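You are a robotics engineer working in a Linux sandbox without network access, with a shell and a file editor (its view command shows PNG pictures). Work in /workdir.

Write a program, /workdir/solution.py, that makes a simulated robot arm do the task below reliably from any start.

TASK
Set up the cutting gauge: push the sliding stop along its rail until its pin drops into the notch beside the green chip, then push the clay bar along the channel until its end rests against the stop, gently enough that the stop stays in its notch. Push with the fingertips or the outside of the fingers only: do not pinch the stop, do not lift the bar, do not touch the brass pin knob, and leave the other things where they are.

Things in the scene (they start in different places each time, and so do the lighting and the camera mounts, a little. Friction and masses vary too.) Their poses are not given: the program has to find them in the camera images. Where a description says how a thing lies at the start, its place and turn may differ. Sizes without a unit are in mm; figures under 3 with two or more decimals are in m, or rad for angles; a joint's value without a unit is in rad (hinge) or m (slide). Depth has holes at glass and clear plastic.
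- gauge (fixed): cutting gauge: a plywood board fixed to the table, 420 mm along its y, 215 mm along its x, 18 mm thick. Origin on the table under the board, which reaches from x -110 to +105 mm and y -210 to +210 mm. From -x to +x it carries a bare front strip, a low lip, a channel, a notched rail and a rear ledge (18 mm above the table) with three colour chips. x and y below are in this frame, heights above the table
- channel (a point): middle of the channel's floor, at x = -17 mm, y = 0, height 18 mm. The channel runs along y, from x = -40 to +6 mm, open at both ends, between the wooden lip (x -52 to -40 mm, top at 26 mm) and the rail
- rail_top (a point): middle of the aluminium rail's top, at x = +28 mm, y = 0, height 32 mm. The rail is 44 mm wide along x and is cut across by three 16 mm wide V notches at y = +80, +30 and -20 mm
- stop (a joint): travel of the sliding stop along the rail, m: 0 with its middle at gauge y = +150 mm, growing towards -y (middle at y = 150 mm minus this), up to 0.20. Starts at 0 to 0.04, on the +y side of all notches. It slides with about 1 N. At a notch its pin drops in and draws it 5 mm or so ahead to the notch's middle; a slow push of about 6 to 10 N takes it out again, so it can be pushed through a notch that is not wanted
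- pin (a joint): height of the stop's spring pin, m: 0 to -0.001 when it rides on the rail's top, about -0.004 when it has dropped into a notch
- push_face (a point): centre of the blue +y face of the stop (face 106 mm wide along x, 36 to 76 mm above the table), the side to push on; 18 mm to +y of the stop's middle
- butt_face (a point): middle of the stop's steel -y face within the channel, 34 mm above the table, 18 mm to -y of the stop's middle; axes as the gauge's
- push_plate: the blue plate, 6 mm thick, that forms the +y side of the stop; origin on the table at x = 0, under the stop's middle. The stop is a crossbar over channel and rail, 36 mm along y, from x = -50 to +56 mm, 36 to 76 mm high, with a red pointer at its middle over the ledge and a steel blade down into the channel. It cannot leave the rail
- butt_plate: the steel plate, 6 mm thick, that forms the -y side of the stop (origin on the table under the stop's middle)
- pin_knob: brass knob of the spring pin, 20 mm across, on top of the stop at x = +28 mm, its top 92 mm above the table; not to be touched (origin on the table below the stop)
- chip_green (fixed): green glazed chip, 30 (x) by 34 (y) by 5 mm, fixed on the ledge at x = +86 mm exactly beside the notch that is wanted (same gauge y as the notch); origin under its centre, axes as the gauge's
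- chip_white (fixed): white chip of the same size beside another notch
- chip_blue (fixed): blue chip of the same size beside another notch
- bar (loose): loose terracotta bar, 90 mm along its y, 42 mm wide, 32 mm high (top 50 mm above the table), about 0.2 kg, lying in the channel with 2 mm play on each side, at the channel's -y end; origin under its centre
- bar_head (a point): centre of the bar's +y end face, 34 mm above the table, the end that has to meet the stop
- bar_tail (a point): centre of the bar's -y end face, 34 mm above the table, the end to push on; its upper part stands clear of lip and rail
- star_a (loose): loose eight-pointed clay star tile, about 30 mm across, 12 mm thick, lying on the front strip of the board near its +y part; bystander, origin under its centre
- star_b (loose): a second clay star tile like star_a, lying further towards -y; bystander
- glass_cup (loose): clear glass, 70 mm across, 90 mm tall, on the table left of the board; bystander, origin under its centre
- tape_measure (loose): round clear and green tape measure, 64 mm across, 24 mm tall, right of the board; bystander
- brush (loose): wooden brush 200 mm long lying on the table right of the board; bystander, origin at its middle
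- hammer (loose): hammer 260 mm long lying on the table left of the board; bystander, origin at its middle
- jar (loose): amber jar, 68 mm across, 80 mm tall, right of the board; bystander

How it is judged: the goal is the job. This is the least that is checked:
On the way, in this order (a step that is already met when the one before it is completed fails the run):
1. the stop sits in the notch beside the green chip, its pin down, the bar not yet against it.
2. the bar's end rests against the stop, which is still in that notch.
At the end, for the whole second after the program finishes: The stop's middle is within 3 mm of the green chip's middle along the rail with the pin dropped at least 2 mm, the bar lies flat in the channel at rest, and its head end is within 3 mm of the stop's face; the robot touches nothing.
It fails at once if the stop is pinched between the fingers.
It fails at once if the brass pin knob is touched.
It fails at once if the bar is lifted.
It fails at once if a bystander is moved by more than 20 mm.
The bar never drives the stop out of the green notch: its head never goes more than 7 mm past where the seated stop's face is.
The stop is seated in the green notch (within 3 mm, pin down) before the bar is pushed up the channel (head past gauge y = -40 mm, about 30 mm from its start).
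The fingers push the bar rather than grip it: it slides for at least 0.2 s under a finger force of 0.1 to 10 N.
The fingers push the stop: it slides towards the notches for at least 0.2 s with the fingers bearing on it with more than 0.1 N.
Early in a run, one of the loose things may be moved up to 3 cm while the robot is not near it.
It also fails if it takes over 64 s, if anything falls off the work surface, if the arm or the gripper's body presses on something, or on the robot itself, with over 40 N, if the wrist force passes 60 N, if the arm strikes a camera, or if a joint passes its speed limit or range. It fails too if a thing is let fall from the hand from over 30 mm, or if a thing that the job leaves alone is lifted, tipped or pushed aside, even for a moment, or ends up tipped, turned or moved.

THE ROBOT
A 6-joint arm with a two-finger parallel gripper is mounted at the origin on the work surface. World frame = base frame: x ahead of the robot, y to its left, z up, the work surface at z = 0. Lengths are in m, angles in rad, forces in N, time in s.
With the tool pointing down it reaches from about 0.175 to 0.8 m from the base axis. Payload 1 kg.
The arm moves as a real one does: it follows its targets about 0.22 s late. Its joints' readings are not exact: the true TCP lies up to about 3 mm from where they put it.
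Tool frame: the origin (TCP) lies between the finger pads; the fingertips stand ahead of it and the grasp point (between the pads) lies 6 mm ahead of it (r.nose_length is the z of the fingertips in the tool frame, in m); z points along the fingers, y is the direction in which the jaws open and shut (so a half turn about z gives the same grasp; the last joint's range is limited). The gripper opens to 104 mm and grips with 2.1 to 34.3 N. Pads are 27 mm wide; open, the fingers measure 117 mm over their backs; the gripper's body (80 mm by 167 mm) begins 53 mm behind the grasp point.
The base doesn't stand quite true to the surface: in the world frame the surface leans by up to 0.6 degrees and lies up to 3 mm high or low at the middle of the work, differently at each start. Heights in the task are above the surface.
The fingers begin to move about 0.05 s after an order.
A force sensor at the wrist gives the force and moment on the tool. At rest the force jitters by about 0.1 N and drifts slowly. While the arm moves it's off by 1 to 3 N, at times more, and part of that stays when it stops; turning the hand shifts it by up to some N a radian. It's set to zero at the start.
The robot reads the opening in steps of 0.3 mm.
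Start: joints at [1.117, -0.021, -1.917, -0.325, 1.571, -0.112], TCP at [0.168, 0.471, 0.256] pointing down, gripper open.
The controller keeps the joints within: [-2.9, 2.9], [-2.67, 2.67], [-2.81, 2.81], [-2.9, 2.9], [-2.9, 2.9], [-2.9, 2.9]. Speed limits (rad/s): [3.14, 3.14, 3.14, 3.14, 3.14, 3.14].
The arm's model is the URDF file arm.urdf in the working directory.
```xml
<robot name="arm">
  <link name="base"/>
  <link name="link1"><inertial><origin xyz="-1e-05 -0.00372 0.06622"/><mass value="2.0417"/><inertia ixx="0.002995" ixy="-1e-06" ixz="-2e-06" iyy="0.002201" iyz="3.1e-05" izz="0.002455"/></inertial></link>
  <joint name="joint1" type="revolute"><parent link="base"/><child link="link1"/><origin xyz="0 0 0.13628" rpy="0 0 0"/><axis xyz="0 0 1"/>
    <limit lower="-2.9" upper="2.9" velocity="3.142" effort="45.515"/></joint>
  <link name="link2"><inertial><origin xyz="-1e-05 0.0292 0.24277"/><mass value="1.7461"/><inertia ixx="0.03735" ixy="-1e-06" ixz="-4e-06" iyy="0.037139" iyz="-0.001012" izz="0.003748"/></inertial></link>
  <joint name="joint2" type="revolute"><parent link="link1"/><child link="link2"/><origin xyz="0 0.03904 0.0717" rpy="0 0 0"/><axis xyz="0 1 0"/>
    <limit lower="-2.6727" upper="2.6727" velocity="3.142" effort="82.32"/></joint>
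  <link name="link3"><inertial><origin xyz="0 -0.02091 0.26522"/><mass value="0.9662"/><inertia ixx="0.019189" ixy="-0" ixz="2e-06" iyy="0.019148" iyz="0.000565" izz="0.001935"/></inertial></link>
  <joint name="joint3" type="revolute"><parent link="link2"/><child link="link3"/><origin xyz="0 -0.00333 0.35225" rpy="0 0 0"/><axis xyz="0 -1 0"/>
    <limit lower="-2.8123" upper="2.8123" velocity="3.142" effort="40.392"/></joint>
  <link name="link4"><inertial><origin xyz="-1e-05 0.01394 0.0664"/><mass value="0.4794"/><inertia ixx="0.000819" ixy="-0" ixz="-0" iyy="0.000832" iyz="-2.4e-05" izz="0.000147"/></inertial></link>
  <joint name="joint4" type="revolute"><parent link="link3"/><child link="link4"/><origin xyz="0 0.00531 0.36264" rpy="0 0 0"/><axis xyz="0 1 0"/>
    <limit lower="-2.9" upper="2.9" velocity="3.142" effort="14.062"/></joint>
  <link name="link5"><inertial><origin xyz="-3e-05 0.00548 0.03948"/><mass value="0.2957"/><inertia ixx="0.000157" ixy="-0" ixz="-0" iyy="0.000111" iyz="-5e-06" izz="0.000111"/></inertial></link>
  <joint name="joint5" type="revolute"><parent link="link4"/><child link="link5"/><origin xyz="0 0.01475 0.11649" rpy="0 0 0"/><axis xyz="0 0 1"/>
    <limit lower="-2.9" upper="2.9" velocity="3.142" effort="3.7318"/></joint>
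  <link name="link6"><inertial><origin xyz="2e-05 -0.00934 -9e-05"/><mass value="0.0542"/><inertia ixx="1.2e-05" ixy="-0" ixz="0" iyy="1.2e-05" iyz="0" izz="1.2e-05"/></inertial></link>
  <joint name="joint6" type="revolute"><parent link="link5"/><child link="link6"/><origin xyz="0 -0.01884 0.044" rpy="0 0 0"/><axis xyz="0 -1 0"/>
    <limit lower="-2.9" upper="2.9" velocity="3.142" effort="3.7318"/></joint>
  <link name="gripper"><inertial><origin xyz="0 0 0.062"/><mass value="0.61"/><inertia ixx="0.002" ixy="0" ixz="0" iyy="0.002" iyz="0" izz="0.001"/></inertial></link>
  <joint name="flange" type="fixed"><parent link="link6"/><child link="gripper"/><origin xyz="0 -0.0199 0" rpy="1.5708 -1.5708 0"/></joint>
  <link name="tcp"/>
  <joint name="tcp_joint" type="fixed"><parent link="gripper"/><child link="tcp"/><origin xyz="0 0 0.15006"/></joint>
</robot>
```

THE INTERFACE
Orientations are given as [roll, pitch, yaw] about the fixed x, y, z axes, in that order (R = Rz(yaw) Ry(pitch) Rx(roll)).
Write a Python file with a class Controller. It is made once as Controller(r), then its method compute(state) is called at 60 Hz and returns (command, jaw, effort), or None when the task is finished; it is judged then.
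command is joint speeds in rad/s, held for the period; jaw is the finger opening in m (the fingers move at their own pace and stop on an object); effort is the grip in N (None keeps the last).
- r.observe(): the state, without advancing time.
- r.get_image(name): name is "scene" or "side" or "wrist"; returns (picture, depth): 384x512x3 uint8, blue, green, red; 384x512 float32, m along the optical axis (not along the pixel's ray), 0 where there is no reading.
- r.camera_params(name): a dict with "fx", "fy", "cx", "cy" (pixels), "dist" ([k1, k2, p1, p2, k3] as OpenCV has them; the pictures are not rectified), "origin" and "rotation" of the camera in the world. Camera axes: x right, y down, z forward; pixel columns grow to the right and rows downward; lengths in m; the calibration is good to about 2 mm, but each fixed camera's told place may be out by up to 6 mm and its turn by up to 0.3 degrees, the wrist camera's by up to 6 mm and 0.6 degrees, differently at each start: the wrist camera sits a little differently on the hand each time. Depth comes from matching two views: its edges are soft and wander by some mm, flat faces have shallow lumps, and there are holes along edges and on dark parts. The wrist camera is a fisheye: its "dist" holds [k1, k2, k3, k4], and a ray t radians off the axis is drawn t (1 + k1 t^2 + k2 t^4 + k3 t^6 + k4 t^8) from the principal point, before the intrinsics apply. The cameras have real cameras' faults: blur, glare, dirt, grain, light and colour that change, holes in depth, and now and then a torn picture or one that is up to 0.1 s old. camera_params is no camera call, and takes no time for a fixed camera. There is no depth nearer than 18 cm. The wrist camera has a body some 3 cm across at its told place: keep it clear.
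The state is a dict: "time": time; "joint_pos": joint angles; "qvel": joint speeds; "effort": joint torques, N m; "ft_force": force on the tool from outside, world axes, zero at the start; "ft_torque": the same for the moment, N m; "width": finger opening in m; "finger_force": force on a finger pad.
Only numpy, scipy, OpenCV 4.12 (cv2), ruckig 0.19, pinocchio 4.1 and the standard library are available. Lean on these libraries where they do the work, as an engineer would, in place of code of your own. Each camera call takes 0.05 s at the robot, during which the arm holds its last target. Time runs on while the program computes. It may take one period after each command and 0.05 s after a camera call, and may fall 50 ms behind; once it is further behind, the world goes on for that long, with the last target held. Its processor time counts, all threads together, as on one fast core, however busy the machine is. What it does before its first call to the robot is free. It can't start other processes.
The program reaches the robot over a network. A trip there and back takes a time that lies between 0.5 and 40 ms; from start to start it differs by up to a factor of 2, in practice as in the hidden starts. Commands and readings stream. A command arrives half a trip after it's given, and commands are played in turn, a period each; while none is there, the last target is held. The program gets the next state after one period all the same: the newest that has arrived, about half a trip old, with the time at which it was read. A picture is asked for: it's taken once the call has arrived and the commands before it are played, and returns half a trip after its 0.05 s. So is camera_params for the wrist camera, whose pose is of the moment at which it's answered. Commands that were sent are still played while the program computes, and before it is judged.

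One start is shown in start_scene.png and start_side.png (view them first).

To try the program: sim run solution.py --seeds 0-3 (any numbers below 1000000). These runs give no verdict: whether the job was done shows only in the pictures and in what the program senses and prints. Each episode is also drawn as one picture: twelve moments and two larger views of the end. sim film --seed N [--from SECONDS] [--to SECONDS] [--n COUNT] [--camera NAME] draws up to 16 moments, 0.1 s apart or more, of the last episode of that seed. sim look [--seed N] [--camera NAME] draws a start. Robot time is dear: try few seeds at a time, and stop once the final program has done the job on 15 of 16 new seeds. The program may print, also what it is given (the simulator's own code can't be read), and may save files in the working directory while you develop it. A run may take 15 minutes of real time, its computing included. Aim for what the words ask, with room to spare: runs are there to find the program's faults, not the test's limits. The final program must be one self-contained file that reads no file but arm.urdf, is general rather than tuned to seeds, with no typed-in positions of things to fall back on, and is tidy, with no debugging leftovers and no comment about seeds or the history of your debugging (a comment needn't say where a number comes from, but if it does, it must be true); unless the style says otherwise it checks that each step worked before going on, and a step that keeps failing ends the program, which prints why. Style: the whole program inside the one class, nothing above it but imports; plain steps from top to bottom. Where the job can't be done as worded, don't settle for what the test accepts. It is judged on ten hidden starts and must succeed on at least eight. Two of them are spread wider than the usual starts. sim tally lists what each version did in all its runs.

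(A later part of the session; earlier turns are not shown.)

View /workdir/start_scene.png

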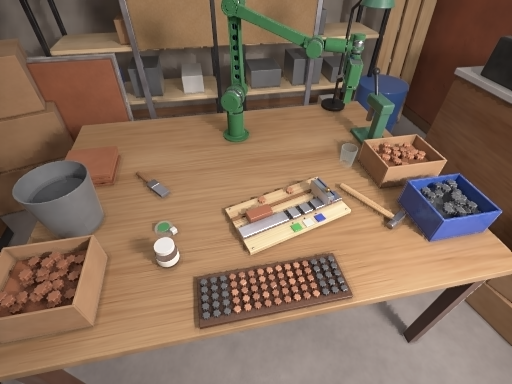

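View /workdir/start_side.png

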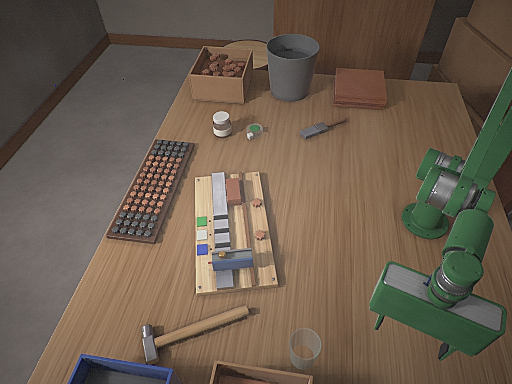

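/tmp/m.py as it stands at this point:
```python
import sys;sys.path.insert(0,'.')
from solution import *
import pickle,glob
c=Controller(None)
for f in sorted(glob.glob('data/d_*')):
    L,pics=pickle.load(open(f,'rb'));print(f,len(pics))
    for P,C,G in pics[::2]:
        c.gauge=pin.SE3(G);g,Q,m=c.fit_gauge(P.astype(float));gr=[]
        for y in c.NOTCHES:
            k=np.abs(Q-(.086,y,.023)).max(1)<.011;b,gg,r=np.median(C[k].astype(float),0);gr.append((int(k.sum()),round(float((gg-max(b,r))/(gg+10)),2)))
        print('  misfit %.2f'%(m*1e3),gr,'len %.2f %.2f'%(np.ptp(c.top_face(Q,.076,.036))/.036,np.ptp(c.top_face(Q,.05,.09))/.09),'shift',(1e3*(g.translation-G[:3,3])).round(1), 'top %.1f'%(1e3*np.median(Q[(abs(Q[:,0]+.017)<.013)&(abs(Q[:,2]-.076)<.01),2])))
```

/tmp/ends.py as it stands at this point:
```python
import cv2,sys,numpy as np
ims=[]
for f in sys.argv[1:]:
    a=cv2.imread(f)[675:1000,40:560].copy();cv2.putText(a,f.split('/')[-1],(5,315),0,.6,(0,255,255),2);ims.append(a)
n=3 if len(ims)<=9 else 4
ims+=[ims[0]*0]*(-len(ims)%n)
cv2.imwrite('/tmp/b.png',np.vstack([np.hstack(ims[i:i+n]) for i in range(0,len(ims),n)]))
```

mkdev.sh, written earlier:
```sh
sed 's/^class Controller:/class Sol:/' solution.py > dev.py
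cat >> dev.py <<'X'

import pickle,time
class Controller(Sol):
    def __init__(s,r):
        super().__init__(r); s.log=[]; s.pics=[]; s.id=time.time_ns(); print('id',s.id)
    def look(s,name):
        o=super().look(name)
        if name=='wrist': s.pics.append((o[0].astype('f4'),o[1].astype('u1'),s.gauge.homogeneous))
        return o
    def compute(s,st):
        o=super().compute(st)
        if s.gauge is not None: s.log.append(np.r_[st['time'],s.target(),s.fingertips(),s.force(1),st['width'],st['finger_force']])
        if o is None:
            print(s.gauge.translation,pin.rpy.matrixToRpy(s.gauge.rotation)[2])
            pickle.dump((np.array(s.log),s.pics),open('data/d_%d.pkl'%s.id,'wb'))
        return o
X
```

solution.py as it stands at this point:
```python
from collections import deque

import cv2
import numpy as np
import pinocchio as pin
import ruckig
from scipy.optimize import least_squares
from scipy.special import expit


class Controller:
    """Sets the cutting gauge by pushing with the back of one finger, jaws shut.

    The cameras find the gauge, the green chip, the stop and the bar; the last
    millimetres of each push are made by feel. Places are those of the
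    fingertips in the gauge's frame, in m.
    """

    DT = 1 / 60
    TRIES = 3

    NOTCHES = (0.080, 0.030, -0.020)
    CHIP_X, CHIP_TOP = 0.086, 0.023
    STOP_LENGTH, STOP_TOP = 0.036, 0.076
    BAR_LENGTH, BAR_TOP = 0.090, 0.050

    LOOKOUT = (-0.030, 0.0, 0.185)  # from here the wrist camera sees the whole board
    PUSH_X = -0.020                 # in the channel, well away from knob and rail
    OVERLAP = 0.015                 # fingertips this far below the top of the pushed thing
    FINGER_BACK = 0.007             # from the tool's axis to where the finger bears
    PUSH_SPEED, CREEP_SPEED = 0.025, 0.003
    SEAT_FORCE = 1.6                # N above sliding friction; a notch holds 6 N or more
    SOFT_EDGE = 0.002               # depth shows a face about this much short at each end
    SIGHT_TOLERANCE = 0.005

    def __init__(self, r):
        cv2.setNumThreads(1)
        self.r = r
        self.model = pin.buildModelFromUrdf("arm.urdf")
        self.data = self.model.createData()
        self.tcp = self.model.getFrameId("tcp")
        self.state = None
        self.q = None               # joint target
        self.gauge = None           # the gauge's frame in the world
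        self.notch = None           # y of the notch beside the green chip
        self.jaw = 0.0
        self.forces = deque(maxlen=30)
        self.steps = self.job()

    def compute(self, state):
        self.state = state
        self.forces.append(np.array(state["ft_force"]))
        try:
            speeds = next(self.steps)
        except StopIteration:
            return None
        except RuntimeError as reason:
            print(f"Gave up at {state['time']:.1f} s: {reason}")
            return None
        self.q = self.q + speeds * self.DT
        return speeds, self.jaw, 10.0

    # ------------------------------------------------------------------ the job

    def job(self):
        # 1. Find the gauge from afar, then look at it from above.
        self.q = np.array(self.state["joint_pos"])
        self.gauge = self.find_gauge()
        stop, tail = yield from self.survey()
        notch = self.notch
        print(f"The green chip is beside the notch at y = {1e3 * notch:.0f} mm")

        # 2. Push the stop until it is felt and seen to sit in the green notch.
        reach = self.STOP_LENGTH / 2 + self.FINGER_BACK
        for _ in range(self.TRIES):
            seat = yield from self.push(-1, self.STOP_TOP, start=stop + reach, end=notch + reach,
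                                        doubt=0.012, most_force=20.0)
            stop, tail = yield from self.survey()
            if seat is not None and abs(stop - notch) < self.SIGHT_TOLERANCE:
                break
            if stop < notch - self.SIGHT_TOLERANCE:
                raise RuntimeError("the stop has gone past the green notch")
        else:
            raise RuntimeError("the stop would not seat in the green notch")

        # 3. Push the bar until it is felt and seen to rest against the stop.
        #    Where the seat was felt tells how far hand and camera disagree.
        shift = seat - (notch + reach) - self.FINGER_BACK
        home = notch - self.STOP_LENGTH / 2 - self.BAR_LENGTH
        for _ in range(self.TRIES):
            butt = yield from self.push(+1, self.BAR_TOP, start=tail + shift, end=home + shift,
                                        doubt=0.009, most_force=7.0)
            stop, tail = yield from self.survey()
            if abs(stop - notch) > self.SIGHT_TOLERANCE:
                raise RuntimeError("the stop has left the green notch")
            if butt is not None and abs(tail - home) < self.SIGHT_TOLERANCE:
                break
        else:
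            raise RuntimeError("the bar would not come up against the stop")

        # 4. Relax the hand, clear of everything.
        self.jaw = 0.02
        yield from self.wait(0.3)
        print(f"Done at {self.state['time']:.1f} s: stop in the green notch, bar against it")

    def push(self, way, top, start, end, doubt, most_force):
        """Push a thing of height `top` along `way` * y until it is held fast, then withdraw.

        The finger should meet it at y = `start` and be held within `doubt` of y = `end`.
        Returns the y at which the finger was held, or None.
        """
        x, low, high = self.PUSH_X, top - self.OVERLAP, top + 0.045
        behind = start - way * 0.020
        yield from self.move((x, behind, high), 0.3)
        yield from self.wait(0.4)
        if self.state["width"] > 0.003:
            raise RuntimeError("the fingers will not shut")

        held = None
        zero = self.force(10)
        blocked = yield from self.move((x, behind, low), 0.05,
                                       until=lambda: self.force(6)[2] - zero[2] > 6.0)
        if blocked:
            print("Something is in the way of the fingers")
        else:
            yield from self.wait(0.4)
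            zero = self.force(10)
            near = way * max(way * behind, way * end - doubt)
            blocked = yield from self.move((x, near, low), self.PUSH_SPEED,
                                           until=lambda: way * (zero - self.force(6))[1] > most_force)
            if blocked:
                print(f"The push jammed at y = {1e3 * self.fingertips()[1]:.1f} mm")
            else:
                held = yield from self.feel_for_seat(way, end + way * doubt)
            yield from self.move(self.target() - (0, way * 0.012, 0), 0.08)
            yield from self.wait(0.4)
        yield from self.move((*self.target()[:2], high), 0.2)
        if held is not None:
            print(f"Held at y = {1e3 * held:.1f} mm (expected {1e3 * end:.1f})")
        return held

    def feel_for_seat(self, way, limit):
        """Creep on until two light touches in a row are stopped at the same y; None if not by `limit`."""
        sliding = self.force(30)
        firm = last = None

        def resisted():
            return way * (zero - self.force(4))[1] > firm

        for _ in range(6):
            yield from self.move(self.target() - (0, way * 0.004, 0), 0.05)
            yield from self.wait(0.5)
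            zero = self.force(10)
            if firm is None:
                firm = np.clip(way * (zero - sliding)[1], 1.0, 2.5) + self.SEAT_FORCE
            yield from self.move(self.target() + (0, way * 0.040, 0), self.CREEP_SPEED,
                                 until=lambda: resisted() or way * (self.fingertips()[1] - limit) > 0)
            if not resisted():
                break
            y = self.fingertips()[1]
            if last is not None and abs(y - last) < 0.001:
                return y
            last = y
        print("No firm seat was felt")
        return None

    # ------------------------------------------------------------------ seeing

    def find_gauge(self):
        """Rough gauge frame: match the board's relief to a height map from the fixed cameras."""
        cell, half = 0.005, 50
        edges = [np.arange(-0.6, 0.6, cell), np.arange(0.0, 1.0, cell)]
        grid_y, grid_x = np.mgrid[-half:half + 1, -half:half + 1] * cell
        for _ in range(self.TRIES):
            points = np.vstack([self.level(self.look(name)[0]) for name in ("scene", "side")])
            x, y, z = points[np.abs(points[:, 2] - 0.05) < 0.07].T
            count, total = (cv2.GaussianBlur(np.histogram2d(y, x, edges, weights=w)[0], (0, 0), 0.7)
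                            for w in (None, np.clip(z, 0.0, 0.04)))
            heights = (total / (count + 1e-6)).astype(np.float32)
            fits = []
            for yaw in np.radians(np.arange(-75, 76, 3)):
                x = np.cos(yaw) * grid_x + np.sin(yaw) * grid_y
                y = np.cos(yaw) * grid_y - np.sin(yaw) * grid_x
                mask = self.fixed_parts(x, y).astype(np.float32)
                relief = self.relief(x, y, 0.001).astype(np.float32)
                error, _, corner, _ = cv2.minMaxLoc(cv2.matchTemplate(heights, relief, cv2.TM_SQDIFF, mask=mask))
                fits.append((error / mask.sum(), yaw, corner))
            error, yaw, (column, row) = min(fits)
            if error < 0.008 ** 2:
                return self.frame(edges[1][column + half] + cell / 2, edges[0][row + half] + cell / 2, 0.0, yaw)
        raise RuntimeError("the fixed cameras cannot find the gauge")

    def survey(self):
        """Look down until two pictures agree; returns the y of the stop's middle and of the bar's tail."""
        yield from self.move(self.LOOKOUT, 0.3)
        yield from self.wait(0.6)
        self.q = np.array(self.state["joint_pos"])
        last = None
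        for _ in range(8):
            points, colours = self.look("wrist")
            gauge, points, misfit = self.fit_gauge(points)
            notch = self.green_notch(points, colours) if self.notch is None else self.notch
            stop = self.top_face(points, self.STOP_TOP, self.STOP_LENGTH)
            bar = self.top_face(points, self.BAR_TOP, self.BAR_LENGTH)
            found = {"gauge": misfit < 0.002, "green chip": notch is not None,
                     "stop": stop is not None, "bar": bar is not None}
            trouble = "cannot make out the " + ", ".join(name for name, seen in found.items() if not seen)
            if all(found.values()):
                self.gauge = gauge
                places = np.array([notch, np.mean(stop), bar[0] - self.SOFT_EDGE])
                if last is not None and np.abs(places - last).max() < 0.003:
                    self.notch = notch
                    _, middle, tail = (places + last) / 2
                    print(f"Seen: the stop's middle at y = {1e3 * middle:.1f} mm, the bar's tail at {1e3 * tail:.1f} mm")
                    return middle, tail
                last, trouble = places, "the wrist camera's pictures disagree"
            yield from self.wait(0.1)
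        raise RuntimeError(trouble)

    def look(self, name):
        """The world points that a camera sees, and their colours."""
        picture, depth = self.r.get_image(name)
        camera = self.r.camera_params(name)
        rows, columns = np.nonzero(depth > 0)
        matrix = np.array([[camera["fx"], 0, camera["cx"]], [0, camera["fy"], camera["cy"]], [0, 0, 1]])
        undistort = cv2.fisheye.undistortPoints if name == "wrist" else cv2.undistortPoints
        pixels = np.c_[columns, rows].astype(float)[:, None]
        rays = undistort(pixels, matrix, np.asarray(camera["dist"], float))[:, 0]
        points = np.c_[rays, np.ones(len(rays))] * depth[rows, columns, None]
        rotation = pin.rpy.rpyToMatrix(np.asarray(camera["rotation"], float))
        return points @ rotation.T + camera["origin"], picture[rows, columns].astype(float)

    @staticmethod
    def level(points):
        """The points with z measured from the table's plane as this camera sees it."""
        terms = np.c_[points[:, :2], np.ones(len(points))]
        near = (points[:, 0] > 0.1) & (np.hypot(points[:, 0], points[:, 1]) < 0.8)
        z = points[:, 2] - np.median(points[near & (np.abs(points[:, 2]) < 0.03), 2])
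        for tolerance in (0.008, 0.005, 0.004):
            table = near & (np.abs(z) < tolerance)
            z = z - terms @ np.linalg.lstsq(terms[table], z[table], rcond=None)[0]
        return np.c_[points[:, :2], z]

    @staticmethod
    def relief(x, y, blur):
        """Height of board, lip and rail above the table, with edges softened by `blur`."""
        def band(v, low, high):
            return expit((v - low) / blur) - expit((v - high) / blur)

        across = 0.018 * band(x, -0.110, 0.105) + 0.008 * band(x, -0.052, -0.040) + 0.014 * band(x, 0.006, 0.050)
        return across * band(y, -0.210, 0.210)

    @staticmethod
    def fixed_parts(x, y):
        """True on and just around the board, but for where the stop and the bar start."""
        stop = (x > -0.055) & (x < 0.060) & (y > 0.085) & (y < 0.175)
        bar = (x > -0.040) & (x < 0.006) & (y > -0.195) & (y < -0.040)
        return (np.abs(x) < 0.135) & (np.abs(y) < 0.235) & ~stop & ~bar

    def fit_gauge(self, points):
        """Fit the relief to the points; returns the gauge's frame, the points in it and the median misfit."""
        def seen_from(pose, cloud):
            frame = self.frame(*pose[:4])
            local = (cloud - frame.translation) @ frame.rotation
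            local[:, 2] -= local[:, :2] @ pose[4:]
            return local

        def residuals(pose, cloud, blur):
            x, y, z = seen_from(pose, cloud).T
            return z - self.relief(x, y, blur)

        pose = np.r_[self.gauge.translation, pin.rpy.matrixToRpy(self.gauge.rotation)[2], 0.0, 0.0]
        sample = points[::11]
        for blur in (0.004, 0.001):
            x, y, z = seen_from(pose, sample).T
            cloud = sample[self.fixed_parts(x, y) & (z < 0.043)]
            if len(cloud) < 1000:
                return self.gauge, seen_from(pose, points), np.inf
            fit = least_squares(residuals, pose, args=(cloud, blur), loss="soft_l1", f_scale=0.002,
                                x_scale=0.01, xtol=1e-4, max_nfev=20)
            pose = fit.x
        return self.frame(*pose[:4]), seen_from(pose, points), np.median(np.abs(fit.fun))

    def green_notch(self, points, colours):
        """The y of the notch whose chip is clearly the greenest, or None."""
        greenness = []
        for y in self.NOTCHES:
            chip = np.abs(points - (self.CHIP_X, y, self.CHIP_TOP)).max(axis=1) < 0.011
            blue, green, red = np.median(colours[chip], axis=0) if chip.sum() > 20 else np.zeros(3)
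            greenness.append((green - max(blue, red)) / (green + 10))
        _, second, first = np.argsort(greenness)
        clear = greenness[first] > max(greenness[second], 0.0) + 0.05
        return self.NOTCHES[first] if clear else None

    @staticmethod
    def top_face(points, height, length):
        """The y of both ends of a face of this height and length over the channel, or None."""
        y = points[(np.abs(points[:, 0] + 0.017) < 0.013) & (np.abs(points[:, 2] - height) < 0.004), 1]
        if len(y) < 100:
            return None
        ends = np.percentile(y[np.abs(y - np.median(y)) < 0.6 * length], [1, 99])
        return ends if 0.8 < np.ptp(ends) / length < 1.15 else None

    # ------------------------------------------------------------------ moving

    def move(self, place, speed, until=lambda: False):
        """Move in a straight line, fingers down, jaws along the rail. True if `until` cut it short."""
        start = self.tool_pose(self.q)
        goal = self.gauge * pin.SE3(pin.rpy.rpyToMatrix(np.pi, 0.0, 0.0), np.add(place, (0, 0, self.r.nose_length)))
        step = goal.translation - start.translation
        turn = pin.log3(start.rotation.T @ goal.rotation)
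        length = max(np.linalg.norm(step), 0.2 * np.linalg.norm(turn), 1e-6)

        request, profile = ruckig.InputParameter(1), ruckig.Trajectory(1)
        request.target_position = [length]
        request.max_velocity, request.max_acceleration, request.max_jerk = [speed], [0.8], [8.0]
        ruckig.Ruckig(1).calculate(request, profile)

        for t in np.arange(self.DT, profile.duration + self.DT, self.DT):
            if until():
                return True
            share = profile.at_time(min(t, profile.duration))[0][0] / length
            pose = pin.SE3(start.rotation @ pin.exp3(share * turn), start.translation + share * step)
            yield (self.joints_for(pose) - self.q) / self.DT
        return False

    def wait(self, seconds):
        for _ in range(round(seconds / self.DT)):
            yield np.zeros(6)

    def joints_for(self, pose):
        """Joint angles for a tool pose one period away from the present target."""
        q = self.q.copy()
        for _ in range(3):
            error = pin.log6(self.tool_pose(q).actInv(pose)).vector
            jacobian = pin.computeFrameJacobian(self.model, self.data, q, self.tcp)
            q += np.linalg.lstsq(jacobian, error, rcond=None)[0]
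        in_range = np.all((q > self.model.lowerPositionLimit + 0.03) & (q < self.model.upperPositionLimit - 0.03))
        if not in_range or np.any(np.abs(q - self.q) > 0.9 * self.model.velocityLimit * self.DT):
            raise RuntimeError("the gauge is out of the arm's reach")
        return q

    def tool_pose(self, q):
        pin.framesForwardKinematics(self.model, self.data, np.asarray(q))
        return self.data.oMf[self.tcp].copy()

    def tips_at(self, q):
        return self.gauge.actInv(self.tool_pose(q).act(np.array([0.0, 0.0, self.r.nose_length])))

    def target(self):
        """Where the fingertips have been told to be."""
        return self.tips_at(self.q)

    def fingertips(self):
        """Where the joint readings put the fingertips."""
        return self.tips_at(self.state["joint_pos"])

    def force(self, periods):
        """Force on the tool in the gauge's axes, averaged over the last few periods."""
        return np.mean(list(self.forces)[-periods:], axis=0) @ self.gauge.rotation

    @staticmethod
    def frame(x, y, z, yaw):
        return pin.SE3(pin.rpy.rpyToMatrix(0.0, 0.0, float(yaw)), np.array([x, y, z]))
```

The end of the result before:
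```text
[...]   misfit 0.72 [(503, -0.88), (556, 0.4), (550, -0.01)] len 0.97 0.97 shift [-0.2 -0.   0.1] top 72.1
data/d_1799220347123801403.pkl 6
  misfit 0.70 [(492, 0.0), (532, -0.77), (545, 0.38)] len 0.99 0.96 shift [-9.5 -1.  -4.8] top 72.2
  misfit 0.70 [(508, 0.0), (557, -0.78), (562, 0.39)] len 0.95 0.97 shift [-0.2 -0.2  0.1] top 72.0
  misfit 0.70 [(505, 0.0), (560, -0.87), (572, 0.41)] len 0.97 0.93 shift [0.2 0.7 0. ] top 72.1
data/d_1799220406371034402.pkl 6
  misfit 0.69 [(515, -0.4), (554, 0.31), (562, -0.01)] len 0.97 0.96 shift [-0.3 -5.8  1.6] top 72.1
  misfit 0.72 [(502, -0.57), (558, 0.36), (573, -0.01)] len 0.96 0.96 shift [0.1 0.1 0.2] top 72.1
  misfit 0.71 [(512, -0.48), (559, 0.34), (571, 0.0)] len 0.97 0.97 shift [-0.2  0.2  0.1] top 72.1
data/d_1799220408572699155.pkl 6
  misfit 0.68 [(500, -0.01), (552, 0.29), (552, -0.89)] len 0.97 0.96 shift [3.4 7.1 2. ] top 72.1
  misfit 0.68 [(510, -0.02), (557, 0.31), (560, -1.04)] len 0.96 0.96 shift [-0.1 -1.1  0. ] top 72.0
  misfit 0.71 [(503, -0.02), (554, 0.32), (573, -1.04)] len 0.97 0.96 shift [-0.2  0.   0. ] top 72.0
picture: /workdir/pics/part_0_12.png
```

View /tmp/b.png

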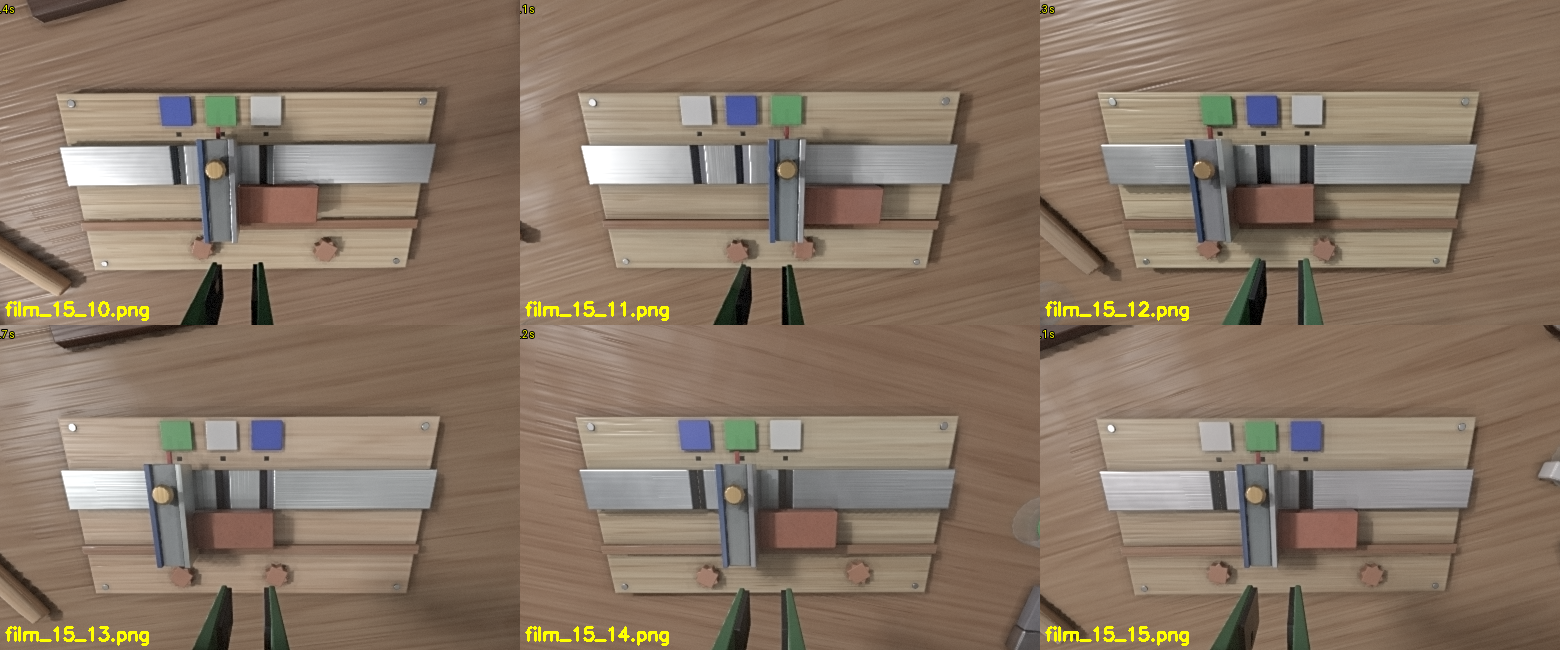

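```bash
cd /workdir; python3 - <<'E'
s=open('solution.py').read()
a="""        y = points[(np.abs(points[:, 0] + 0.017) < 0.013) & (np.abs(points[:, 2] - height) < 0.004), 1]
"""
b="""        x, y, z = points.T
        y = y[(x > -0.030) & (x < -0.004) & (z > height - 0.007) & (z < height + 0.004)]
"""
assert a in s
open('solution.py','w').write(s.replace(a,b))
E
python3 /tmp/m.py | grep -o 'len [0-9.]* [0-9.]*' | sort | uniq -c; awk 'length>120' solution.py; sed -n 64,175p solution.py
```

View /workdir/pics/part_0_12.png

```text
      1 len 0.96 0.93
      1 len 0.96 0.97
      1 len 0.96 0.98
      1 len 0.97 0.94
      2 len 0.97 0.97
      1 len 0.97 0.98
      3 len 0.98 0.97
      1 len 0.98 0.98
      2 len 0.98 0.99
      1 len 0.99 0.97
      2 len 0.99 0.98
      2 len 1.00 0.98
      1 len 1.01 0.97
      2 len 1.02 0.98
      1 len 1.03 0.98
                    print(f"Seen: the stop's middle at y = {1e3 * middle:.1f} mm, the bar's tail at {1e3 * tail:.1f} mm")

    def job(self):
        # 1. Find the gauge from afar, then look at it from above.
        self.q = np.array(self.state["joint_pos"])
        self.gauge = self.find_gauge()
        stop, tail = yield from self.survey()
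        notch = self.notch
        print(f"The green chip is beside the notch at y = {1e3 * notch:.0f} mm")

        # 2. Push the stop until it is felt and seen to sit in the green notch.
        reach = self.STOP_LENGTH / 2 + self.FINGER_BACK
        for _ in range(self.TRIES):
            seat = yield from self.push(-1, self.STOP_TOP, start=stop + reach, end=notch + reach,
                                        doubt=0.012, most_force=20.0)
            stop, tail = yield from self.survey()
            if seat is not None and abs(stop - notch) < self.SIGHT_TOLERANCE:
                break
            if stop < notch - self.SIGHT_TOLERANCE:
                raise RuntimeError("the stop has gone past the green notch")
        else:
            raise RuntimeError("the stop would not seat in the green notch")

        # 3. Push the bar until it is felt and seen to rest against the stop.
        #    Where the seat was felt tells how far hand and camera disagree.
        shift = seat - (notch + reach) - self.FINGER_BACK
        home = notch - self.STOP_LENGTH / 2 - self.BAR_LENGTH
        for _ in range(self.TRIES):
            butt = yield from self.push(+1, self.BAR_TOP, start=tail + shift, end=home + shift,
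                                        doubt=0.009, most_force=7.0)
            stop, tail = yield from self.survey()
            if abs(stop - notch) > self.SIGHT_TOLERANCE:
                raise RuntimeError("the stop has left the green notch")
            if butt is not None and abs(tail - home) < self.SIGHT_TOLERANCE:
                break
        else:
            raise RuntimeError("the bar would not come up against the stop")

        # 4. Relax the hand, clear of everything.
        self.jaw = 0.02
        yield from self.wait(0.3)
        print(f"Done at {self.state['time']:.1f} s: stop in the green notch, bar against it")

    def push(self, way, top, start, end, doubt, most_force):
        """Push a thing of height `top` along `way` * y until it is held fast, then withdraw.

        The finger should meet it at y = `start` and be held within `doubt` of y = `end`.
        Returns the y at which the finger was held, or None.
        """
        x, low, high = self.PUSH_X, top - self.OVERLAP, top + 0.045
        behind = start - way * 0.020
        yield from self.move((x, behind, high), 0.3)
        yield from self.wait(0.4)
        if self.state["width"] > 0.003:
            raise RuntimeError("the fingers will not shut")

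        held = None
        zero = self.force(10)
        blocked = yield from self.move((x, behind, low), 0.05,
                                       until=lambda: self.force(6)[2] - zero[2] > 6.0)
        if blocked:
            print("Something is in the way of the fingers")
        else:
            yield from self.wait(0.4)
            zero = self.force(10)
            near = way * max(way * behind, way * end - doubt)
            blocked = yield from self.move((x, near, low), self.PUSH_SPEED,
                                           until=lambda: way * (zero - self.force(6))[1] > most_force)
            if blocked:
                print(f"The push jammed at y = {1e3 * self.fingertips()[1]:.1f} mm")
            else:
                held = yield from self.feel_for_seat(way, end + way * doubt)
            yield from self.move(self.target() - (0, way * 0.012, 0), 0.08)
            yield from self.wait(0.4)
        yield from self.move((*self.target()[:2], high), 0.2)
        if held is not None:
            print(f"Held at y = {1e3 * held:.1f} mm (expected {1e3 * end:.1f})")
        return held

    def feel_for_seat(self, way, limit):
        """Creep on until two light touches in a row are stopped at the same y; None if not by `limit`."""
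        sliding = self.force(30)
        firm = last = None

        def resisted():
            return way * (zero - self.force(4))[1] > firm

        for _ in range(6):
            yield from self.move(self.target() - (0, way * 0.004, 0), 0.05)
            yield from self.wait(0.5)
            zero = self.force(10)
            if firm is None:
                firm = np.clip(way * (zero - sliding)[1], 1.0, 2.5) + self.SEAT_FORCE
            yield from self.move(self.target() + (0, way * 0.040, 0), self.CREEP_SPEED,
                                 until=lambda: resisted() or way * (self.fingertips()[1] - limit) > 0)
            if not resisted():
                break
            y = self.fingertips()[1]
            if last is not None and abs(y - last) < 0.001:
                return y
            last = y
        print("No firm seat was felt")
        return None

    # ------------------------------------------------------------------ seeing

    def find_gauge(self):
        """Rough gauge frame: match the board's relief to a height map from the fixed cameras."""
        cell, half = 0.005, 50
        edges = [np.arange(-0.6, 0.6, cell), np.arange(0.0, 1.0, cell)]
        grid_y, grid_x = np.mgrid[-half:half + 1, -half:half + 1] * cell
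        for _ in range(self.TRIES):
            points = np.vstack([self.level(self.look(name)[0]) for name in ("scene", "side")])
```

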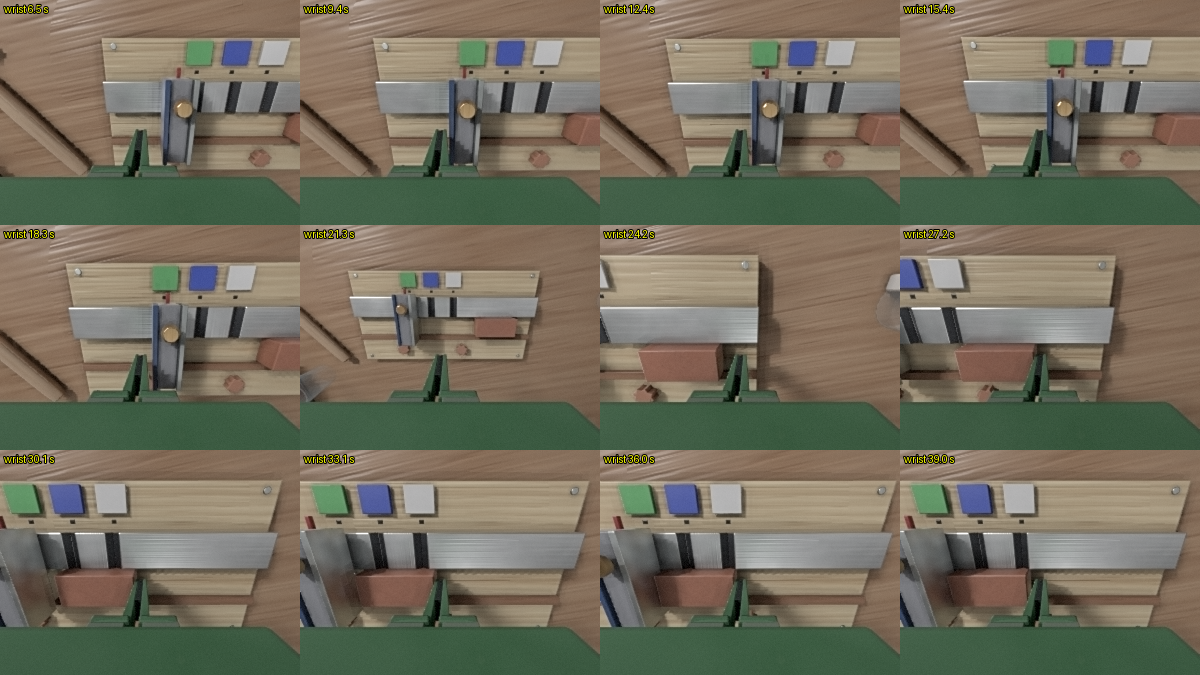

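```bash
cd /workdir; python3 - <<'E'
s=open('solution.py').read()
s=s.replace("""print(f"Seen: the stop's middle at y = {1e3 * middle:.1f} mm, the bar's tail at {1e3 * tail:.1f} mm")""","""print(f"Seen: stop's middle at y = {1e3 * middle:.1f} mm, bar's tail at {1e3 * tail:.1f} mm")""")
s=s.replace("SOFT_EDGE = 0.002","SOFT_EDGE = 0.001")
open('solution.py','w').write(s)
E
sim run solution.py --seeds 1000-1007 | tee /tmp/r1.txt; python3 /tmp/ends.py pics/film_*_100[0-7].png
```

View /tmp/b.png

```text
seed 1000: ran (42.46 s, 0.96 s of it while the program computed)
  peaks (forces smoothed over 0.04 s; joint_speed as a share of its limit): {'wrist_N': 10.63, 'joint_speed': 0.26}
  printed:
    Seen: stop's middle at y = 123.9 mm, bar's tail at -142.2 mm
    The green chip is beside the notch at y = -20 mm
    Held at y = 5.8 mm (expected 5.0)
    Seen: stop's middle at y = -20.0 mm, bar's tail at -142.1 mm
    Held at y = -134.8 mm (expected -134.2)
    Seen: stop's middle at y = -18.8 mm, bar's tail at -125.3 mm
    Done at 41.2 s: stop in the green notch, bar against it
seed 1001: ran (41.71 s, 0.92 s of it while the program computed)
  peaks (forces smoothed over 0.04 s; joint_speed as a share of its limit): {'wrist_N': 10.94, 'joint_speed': 0.22}
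  printed:
    Seen: stop's middle at y = 112.5 mm, bar's tail at -161.5 mm
    The green chip is beside the notch at y = -20 mm
    Held at y = 9.8 mm (expected 5.0)
    Seen: stop's middle at y = -20.0 mm, bar's tail at -160.8 mm
    Held at y = -129.8 mm (expected -130.2)
    Seen: stop's middle at y = -20.4 mm, bar's tail at -126.9 mm
    Done at 40.4 s: stop in the green notch, bar against it
seed 1002: ran (44.17 s, 1.07 s of it while the program computed)
  peaks (forces smoothed over 0.04 s; joint_speed as a share of its limit): {'wrist_N': 10.05, 'joint_speed': 0.22}
  printed:
    Seen: stop's middle at y = 117.2 mm, bar's tail at -162.8 mm
    The green chip is beside the notch at y = 30 mm
    Held at y = 55.8 mm (expected 55.0)
    Seen: stop's middle at y = 30.3 mm, bar's tail at -162.3 mm
    Held at y = -84.3 mm (expected -84.2)
    Seen: stop's middle at y = 30.0 mm, bar's tail at -77.6 mm
    Done at 42.9 s: stop in the green notch, bar against it
seed 1003: ran (44.33 s, 1.05 s of it while the program computed)
  peaks (forces smoothed over 0.04 s; joint_speed as a share of its limit): {'wrist_N': 7.88, 'joint_speed': 0.23}
  printed:
    Seen: stop's middle at y = 127.6 mm, bar's tail at -163.8 mm
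    The green chip is beside the notch at y = 30 mm
    Held at y = 55.5 mm (expected 55.0)
    Seen: stop's middle at y = 30.1 mm, bar's tail at -162.6 mm
    Held at y = -84.4 mm (expected -84.5)
    Seen: stop's middle at y = 29.5 mm, bar's tail at -76.9 mm
    Done at 43.0 s: stop in the green notch, bar against it
seed 1004: ran (42.78 s, 0.75 s of it while the program computed)
  peaks (forces smoothed over 0.04 s; joint_speed as a share of its limit): {'wrist_N': 6.74, 'joint_speed': 0.23}
  printed:
    Seen: stop's middle at y = 119.4 mm, bar's tail at -146.9 mm
    The green chip is beside the notch at y = 80 mm
    Held at y = 106.4 mm (expected 105.0)
    Seen: stop's middle at y = 79.0 mm, bar's tail at -148.2 mm
    Held at y = -34.9 mm (expected -33.6)
    Seen: stop's middle at y = 79.2 mm, bar's tail at -28.4 mm
    Done at 41.5 s: stop in the green notch, bar against it
seed 1005: ran (43.3 s, 0.85 s of it while the program computed)
  peaks (forces smoothed over 0.04 s; joint_speed as a share of its limit): {'wrist_N': 9.79, 'joint_speed': 0.23}
  printed:
    Seen: stop's middle at y = 141.6 mm, bar's tail at -146.8 mm
    The green chip is beside the notch at y = -20 mm
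    Held at y = 5.4 mm (expected 5.0)
    Seen: stop's middle at y = -21.3 mm, bar's tail at -146.4 mm
    Held at y = -134.0 mm (expected -134.6)
    Seen: stop's middle at y = -20.4 mm, bar's tail at -126.3 mm
    Done at 42.0 s: stop in the green notch, bar against it
seed 1006: ran (45.47 s, 1.0 s of it while the program computed)
  peaks (forces smoothed over 0.04 s; joint_speed as a share of its limit): {'wrist_N': 10.27, 'joint_speed': 0.22}
  printed:
    Seen: stop's middle at y = 127.3 mm, bar's tail at -161.8 mm
    The green chip is beside the notch at y = 30 mm
    Held at y = 52.8 mm (expected 55.0)
    Seen: stop's middle at y = 29.4 mm, bar's tail at -161.9 mm
    Held at y = -86.9 mm (expected -87.2)
    Seen: stop's middle at y = 29.2 mm, bar's tail at -77.3 mm
    Done at 44.2 s: stop in the green notch, bar against it
seed 1007: ran (42.71 s, 0.96 s of it while the program computed)
  peaks (forces smoothed over 0.04 s; joint_speed as a share of its limit): {'wrist_N': 7.11, 'joint_speed': 0.22}
  printed:
    Seen: stop's middle at y = 116.4 mm, bar's tail at -150.5 mm
    The green chip is beside the notch at y = 80 mm
    Held at y = 103.6 mm (expected 105.0)
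    Seen: stop's middle at y = 80.2 mm, bar's tail at -150.7 mm
    Held at y = -37.4 mm (expected -36.4)
    Seen: stop's middle at y = 79.6 mm, bar's tail at -27.4 mm
    Done at 41.4 s: stop in the green notch, bar against it
seed 1000 drawn, picture: /workdir/pics/film_23_1000.png
seed 1001 drawn, picture: /workdir/pics/film_23_1001.png
seed 1002 drawn, picture: /workdir/pics/film_23_1002.png
seed 1003 drawn, picture: /workdir/pics/film_23_1003.png
seed 1004 drawn, picture: /workdir/pics/film_23_1004.png
seed 1005 drawn, picture: /workdir/pics/film_23_1005.png
seed 1006 drawn, picture: /workdir/pics/film_23_1006.png
seed 1007 drawn, picture: /workdir/pics/film_23_1007.png
8 run
```

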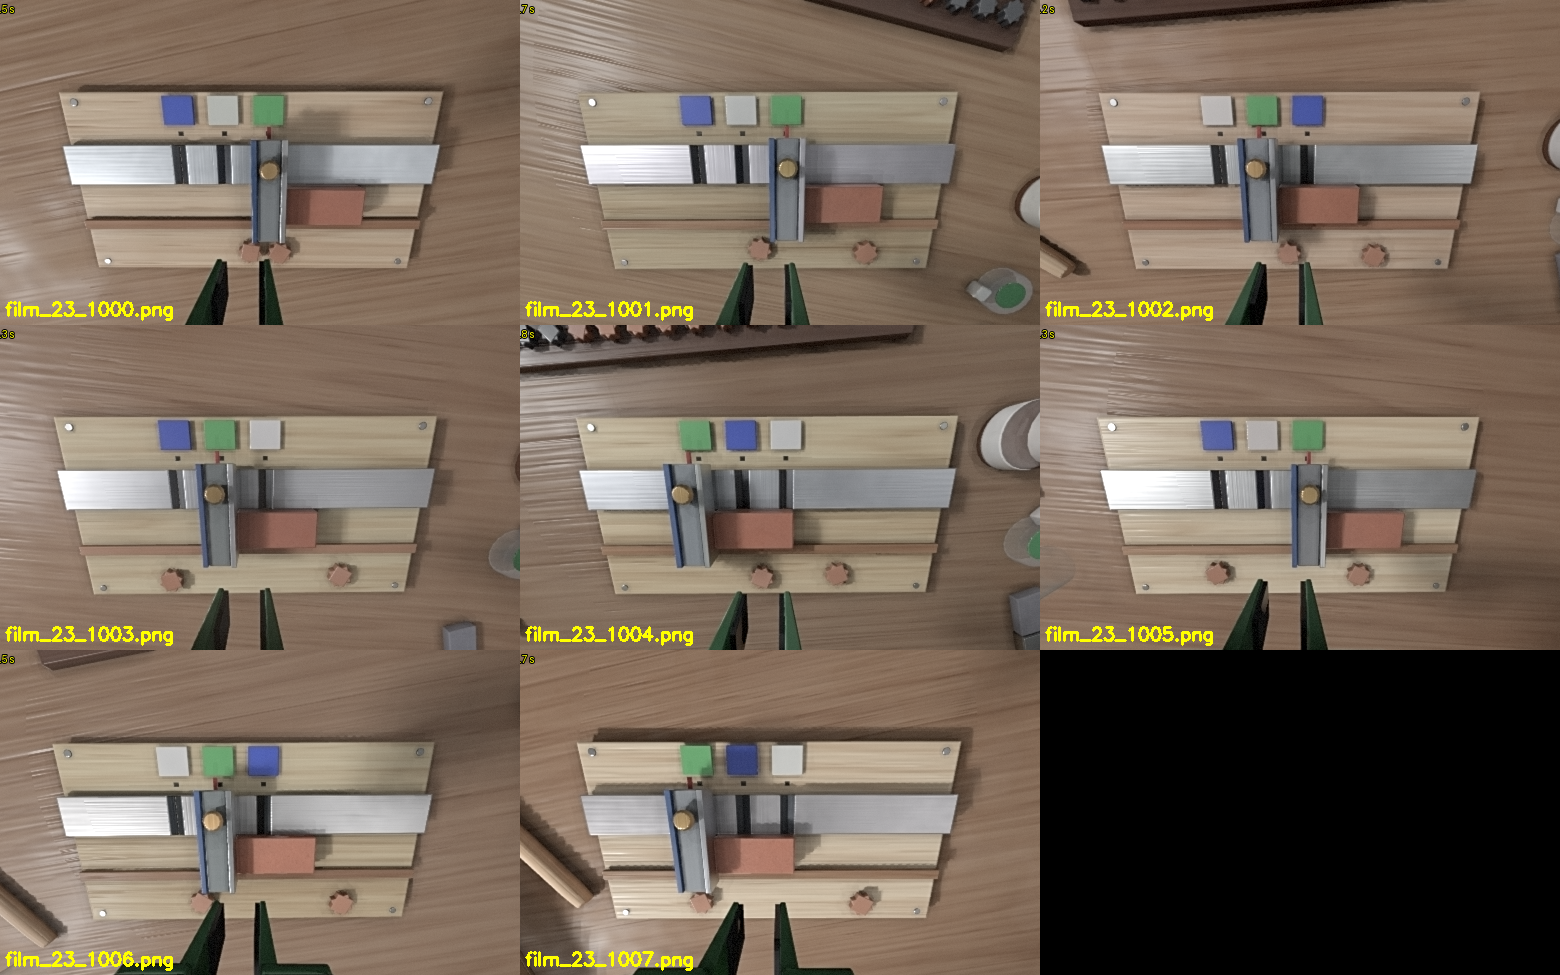

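```bash
cd /workdir; sim run solution.py --seeds 1008-1015 | grep -v drawn; python3 /tmp/ends.py pics/film_*_100[89].png pics/film_*_101[0-5].png; sim tally
```

View /tmp/b.png

```text
seed 1008: ran (44.45 s, 1.0 s of it while the program computed)
  peaks (forces smoothed over 0.04 s; joint_speed as a share of its limit): {'wrist_N': 9.97, 'joint_speed': 0.24}
  printed:
    Seen: stop's middle at y = 136.7 mm, bar's tail at -146.3 mm
    The green chip is beside the notch at y = 30 mm
    Held at y = 53.1 mm (expected 55.0)
    Seen: stop's middle at y = 30.1 mm, bar's tail at -145.8 mm
    Held at y = -86.0 mm (expected -86.9)
    Seen: stop's middle at y = 29.4 mm, bar's tail at -77.5 mm
    Done at 43.1 s: stop in the green notch, bar against it
seed 1009: ran (44.3 s, 1.02 s of it while the program computed)
  peaks (forces smoothed over 0.04 s; joint_speed as a share of its limit): {'wrist_N': 7.75, 'joint_speed': 0.26}
  printed:
    Seen: stop's middle at y = 129.2 mm, bar's tail at -158.1 mm
    The green chip is beside the notch at y = 30 mm
    Held at y = 52.8 mm (expected 55.0)
    Seen: stop's middle at y = 29.1 mm, bar's tail at -158.4 mm
    Held at y = -88.4 mm (expected -87.2)
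    Seen: stop's middle at y = 29.0 mm, bar's tail at -77.6 mm
    Done at 43.0 s: stop in the green notch, bar against it
seed 1010: ran (43.67 s, 0.75 s of it while the program computed)
  peaks (forces smoothed over 0.04 s; joint_speed as a share of its limit): {'wrist_N': 5.85, 'joint_speed': 0.23}
  printed:
    Seen: stop's middle at y = 145.4 mm, bar's tail at -162.1 mm
    The green chip is beside the notch at y = 80 mm
    Held at y = 107.2 mm (expected 105.0)
    Seen: stop's middle at y = 79.0 mm, bar's tail at -161.5 mm
    Held at y = -33.5 mm (expected -32.8)
    Seen: stop's middle at y = 79.3 mm, bar's tail at -27.1 mm
    Done at 42.4 s: stop in the green notch, bar against it
seed 1011: ran (43.81 s, 0.99 s of it while the program computed)
  peaks (forces smoothed over 0.04 s; joint_speed as a share of its limit): {'wrist_N': 9.73, 'joint_speed': 0.21}
  printed:
    Seen: stop's middle at y = 129.4 mm, bar's tail at -164.9 mm
    The green chip is beside the notch at y = 30 mm
    Held at y = 55.6 mm (expected 55.0)
    Seen: stop's middle at y = 29.7 mm, bar's tail at -165.2 mm
    Held at y = -84.4 mm (expected -84.4)
    Seen: stop's middle at y = 30.3 mm, bar's tail at -76.5 mm
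    Done at 42.5 s: stop in the green notch, bar against it
seed 1012: ran (45.48 s, 0.98 s of it while the program computed)
  peaks (forces smoothed over 0.04 s; joint_speed as a share of its limit): {'wrist_N': 11.2, 'joint_speed': 0.24}
  printed:
    Seen: stop's middle at y = 145.0 mm, bar's tail at -149.5 mm
    The green chip is beside the notch at y = -20 mm
    Held at y = 1.0 mm (expected 5.0)
    Seen: stop's middle at y = -20.0 mm, bar's tail at -149.8 mm
    Held at y = -139.6 mm (expected -139.0)
    Seen: stop's middle at y = -19.7 mm, bar's tail at -126.9 mm
    Done at 44.2 s: stop in the green notch, bar against it
seed 1013: ran (43.9 s, 0.92 s of it while the program computed)
  peaks (forces smoothed over 0.04 s; joint_speed as a share of its limit): {'wrist_N': 9.66, 'joint_speed': 0.23}
  printed:
    Seen: stop's middle at y = 126.2 mm, bar's tail at -148.8 mm
    The green chip is beside the notch at y = 30 mm
    Held at y = 53.1 mm (expected 55.0)
    Seen: stop's middle at y = 29.8 mm, bar's tail at -149.4 mm
    Held at y = -87.8 mm (expected -86.9)
    Seen: stop's middle at y = 29.5 mm, bar's tail at -77.7 mm
    Done at 42.6 s: stop in the green notch, bar against it
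seed 1014: ran (42.57 s, 0.82 s of it while the program computed)
  peaks (forces smoothed over 0.04 s; joint_speed as a share of its limit): {'wrist_N': 7.59, 'joint_speed': 0.26}
  printed:
    Seen: stop's middle at y = 111.5 mm, bar's tail at -154.6 mm
    The green chip is beside the notch at y = 80 mm
    Held at y = 105.6 mm (expected 105.0)
    Seen: stop's middle at y = 79.4 mm, bar's tail at -154.3 mm
    Held at y = -34.5 mm (expected -34.4)
    Seen: stop's middle at y = 79.4 mm, bar's tail at -28.0 mm
    Done at 41.3 s: stop in the green notch, bar against it
seed 1015: ran (41.88 s, 0.99 s of it while the program computed)
  peaks (forces smoothed over 0.04 s; joint_speed as a share of its limit): {'wrist_N': 5.96, 'joint_speed': 0.22}
  printed:
    Seen: stop's middle at y = 143.3 mm, bar's tail at -146.0 mm
    The green chip is beside the notch at y = 80 mm
    Held at y = 109.9 mm (expected 105.0)
    Seen: stop's middle at y = 79.6 mm, bar's tail at -145.0 mm
    Held at y = -30.0 mm (expected -30.1)
    Seen: stop's middle at y = 79.5 mm, bar's tail at -27.4 mm
    Done at 40.6 s: stop in the green notch, bar against it
8 run
version 1, probe0.py: 6 runs, on seeds 0-5; peak wrist force 0 N, highest fall 0 mm, largest shift of a thing to be left alone 0 mm
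version 2, probe1.py: 1 runs, on seeds 1; peak wrist force 10 N, highest fall 0 mm, largest shift of a thing to be left alone 0 mm
version 3, dev.py: 2 runs, on seeds 2-3; peak wrist force 11 N, highest fall 0 mm, largest shift of a thing to be left alone 0 mm
version 4, dev.py: 6 runs, on seeds 10-15; peak wrist force 11 N, highest fall 0 mm, largest shift of a thing to be left alone 0 mm
version 5, solution.py as it stands: 16 runs, on seeds 1000-1015; peak wrist force 11 N, highest fall 0 mm, largest shift of a thing to be left alone 0 mm
```

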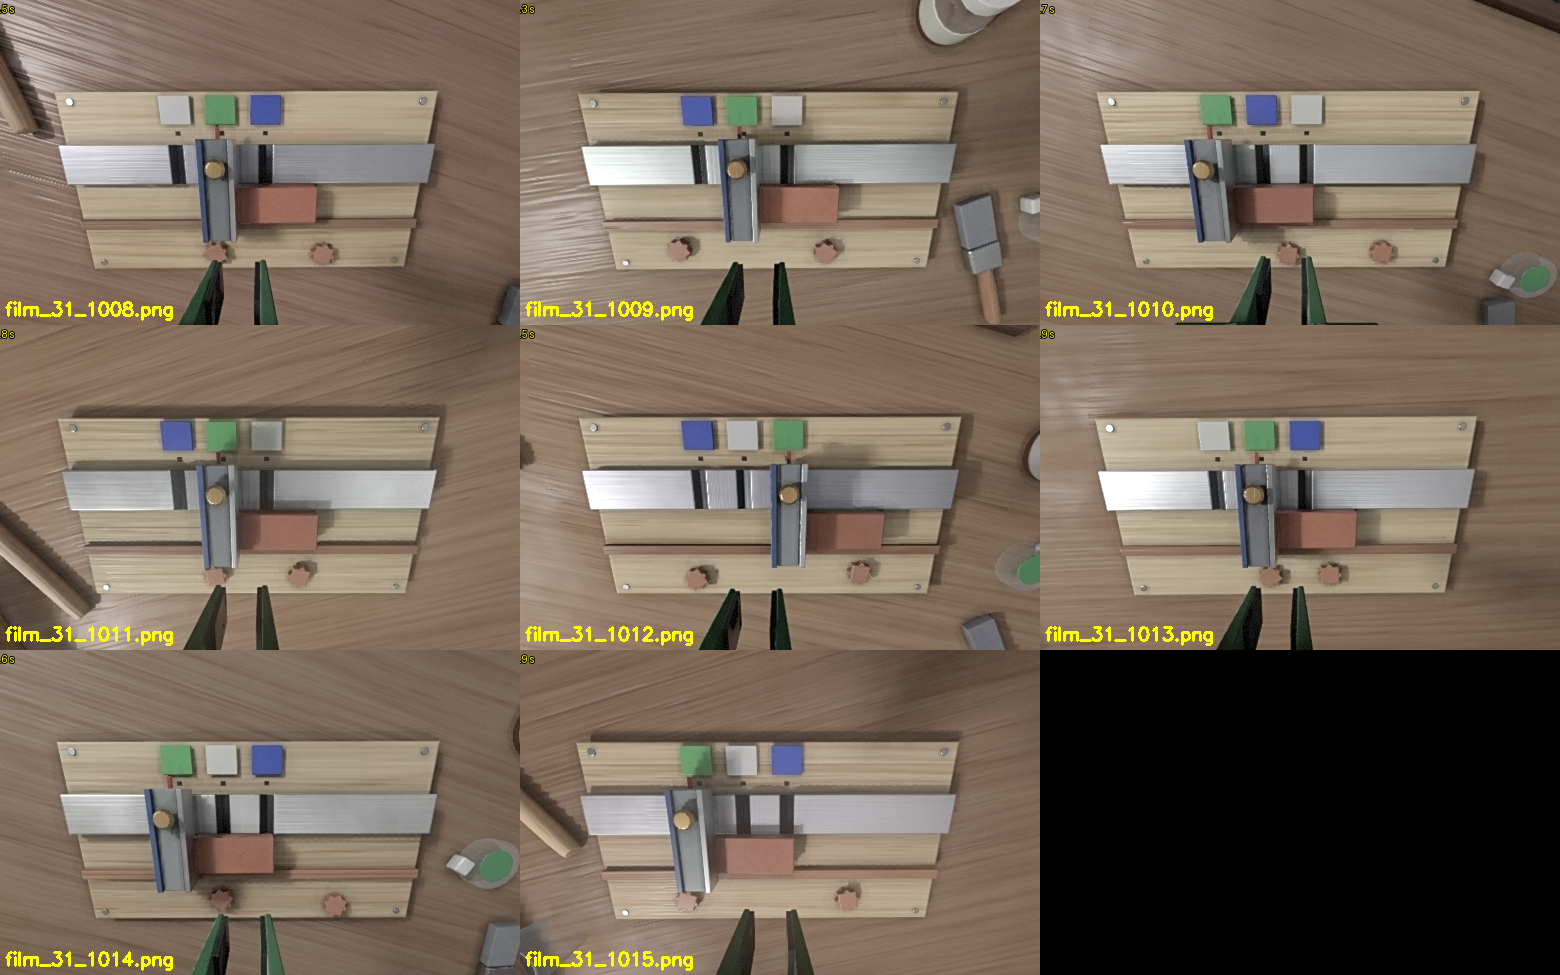

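```bash
cd /workdir; rm -rf base.py probe0.py probe1.py dev.py mkdev.sh plot.py data __pycache__; ls; sed -n 1,45p solution.py; sim tally solution.py
```

```text
arm.urdf
pics
solution.py
start_scene.png
start_side.png
from collections import deque

import cv2
import numpy as np
import pinocchio as pin
import ruckig
from scipy.optimize import least_squares
from scipy.special import expit


class Controller:
    """Sets the cutting gauge by pushing with the back of one finger, jaws shut.

    The cameras find the gauge, the green chip, the stop and the bar; the last
    millimetres of each push are made by feel. Places are those of the
    fingertips in the gauge's frame, in m.
    """

    DT = 1 / 60
    TRIES = 3

    NOTCHES = (0.080, 0.030, -0.020)
    CHIP_X, CHIP_TOP = 0.086, 0.023
    STOP_LENGTH, STOP_TOP = 0.036, 0.076
    BAR_LENGTH, BAR_TOP = 0.090, 0.050

    LOOKOUT = (-0.030, 0.0, 0.185)  # from here the wrist camera sees the whole board
    PUSH_X = -0.020                 # in the channel, well away from knob and rail
    OVERLAP = 0.015                 # fingertips this far below the top of the pushed thing
    FINGER_BACK = 0.007             # from the tool's axis to where the finger bears
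    PUSH_SPEED, CREEP_SPEED = 0.025, 0.003
    SEAT_FORCE = 1.6                # N above sliding friction; a notch holds 6 N or more
    SOFT_EDGE = 0.001               # depth shows a face about this much short at each end
    SIGHT_TOLERANCE = 0.005

    def __init__(self, r):
        cv2.setNumThreads(1)
        self.r = r
        self.model = pin.buildModelFromUrdf("arm.urdf")
        self.data = self.model.createData()
        self.tcp = self.model.getFrameId("tcp")
        self.state = None
        self.q = None               # joint target
        self.gauge = None           # the gauge's frame in the world
        self.notch = None           # y of the notch beside the green chip
version 1, probe0.py: 6 runs, on seeds 0-5; peak wrist force 0 N, highest fall 0 mm, largest shift of a thing to be left alone 0 mm
version 2, probe1.py: 1 runs, on seeds 1; peak wrist force 10 N, highest fall 0 mm, largest shift of a thing to be left alone 0 mm
version 3, dev.py: 2 runs, on seeds 2-3; peak wrist force 11 N, highest fall 0 mm, largest shift of a thing to be left alone 0 mm
version 4, dev.py: 6 runs, on seeds 10-15; peak wrist force 11 N, highest fall 0 mm, largest shift of a thing to be left alone 0 mm
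version 5, solution.py as it stands: 16 runs, on seeds 1000-1015; peak wrist force 11 N, highest fall 0 mm, largest shift of a thing to be left alone 0 mm
```

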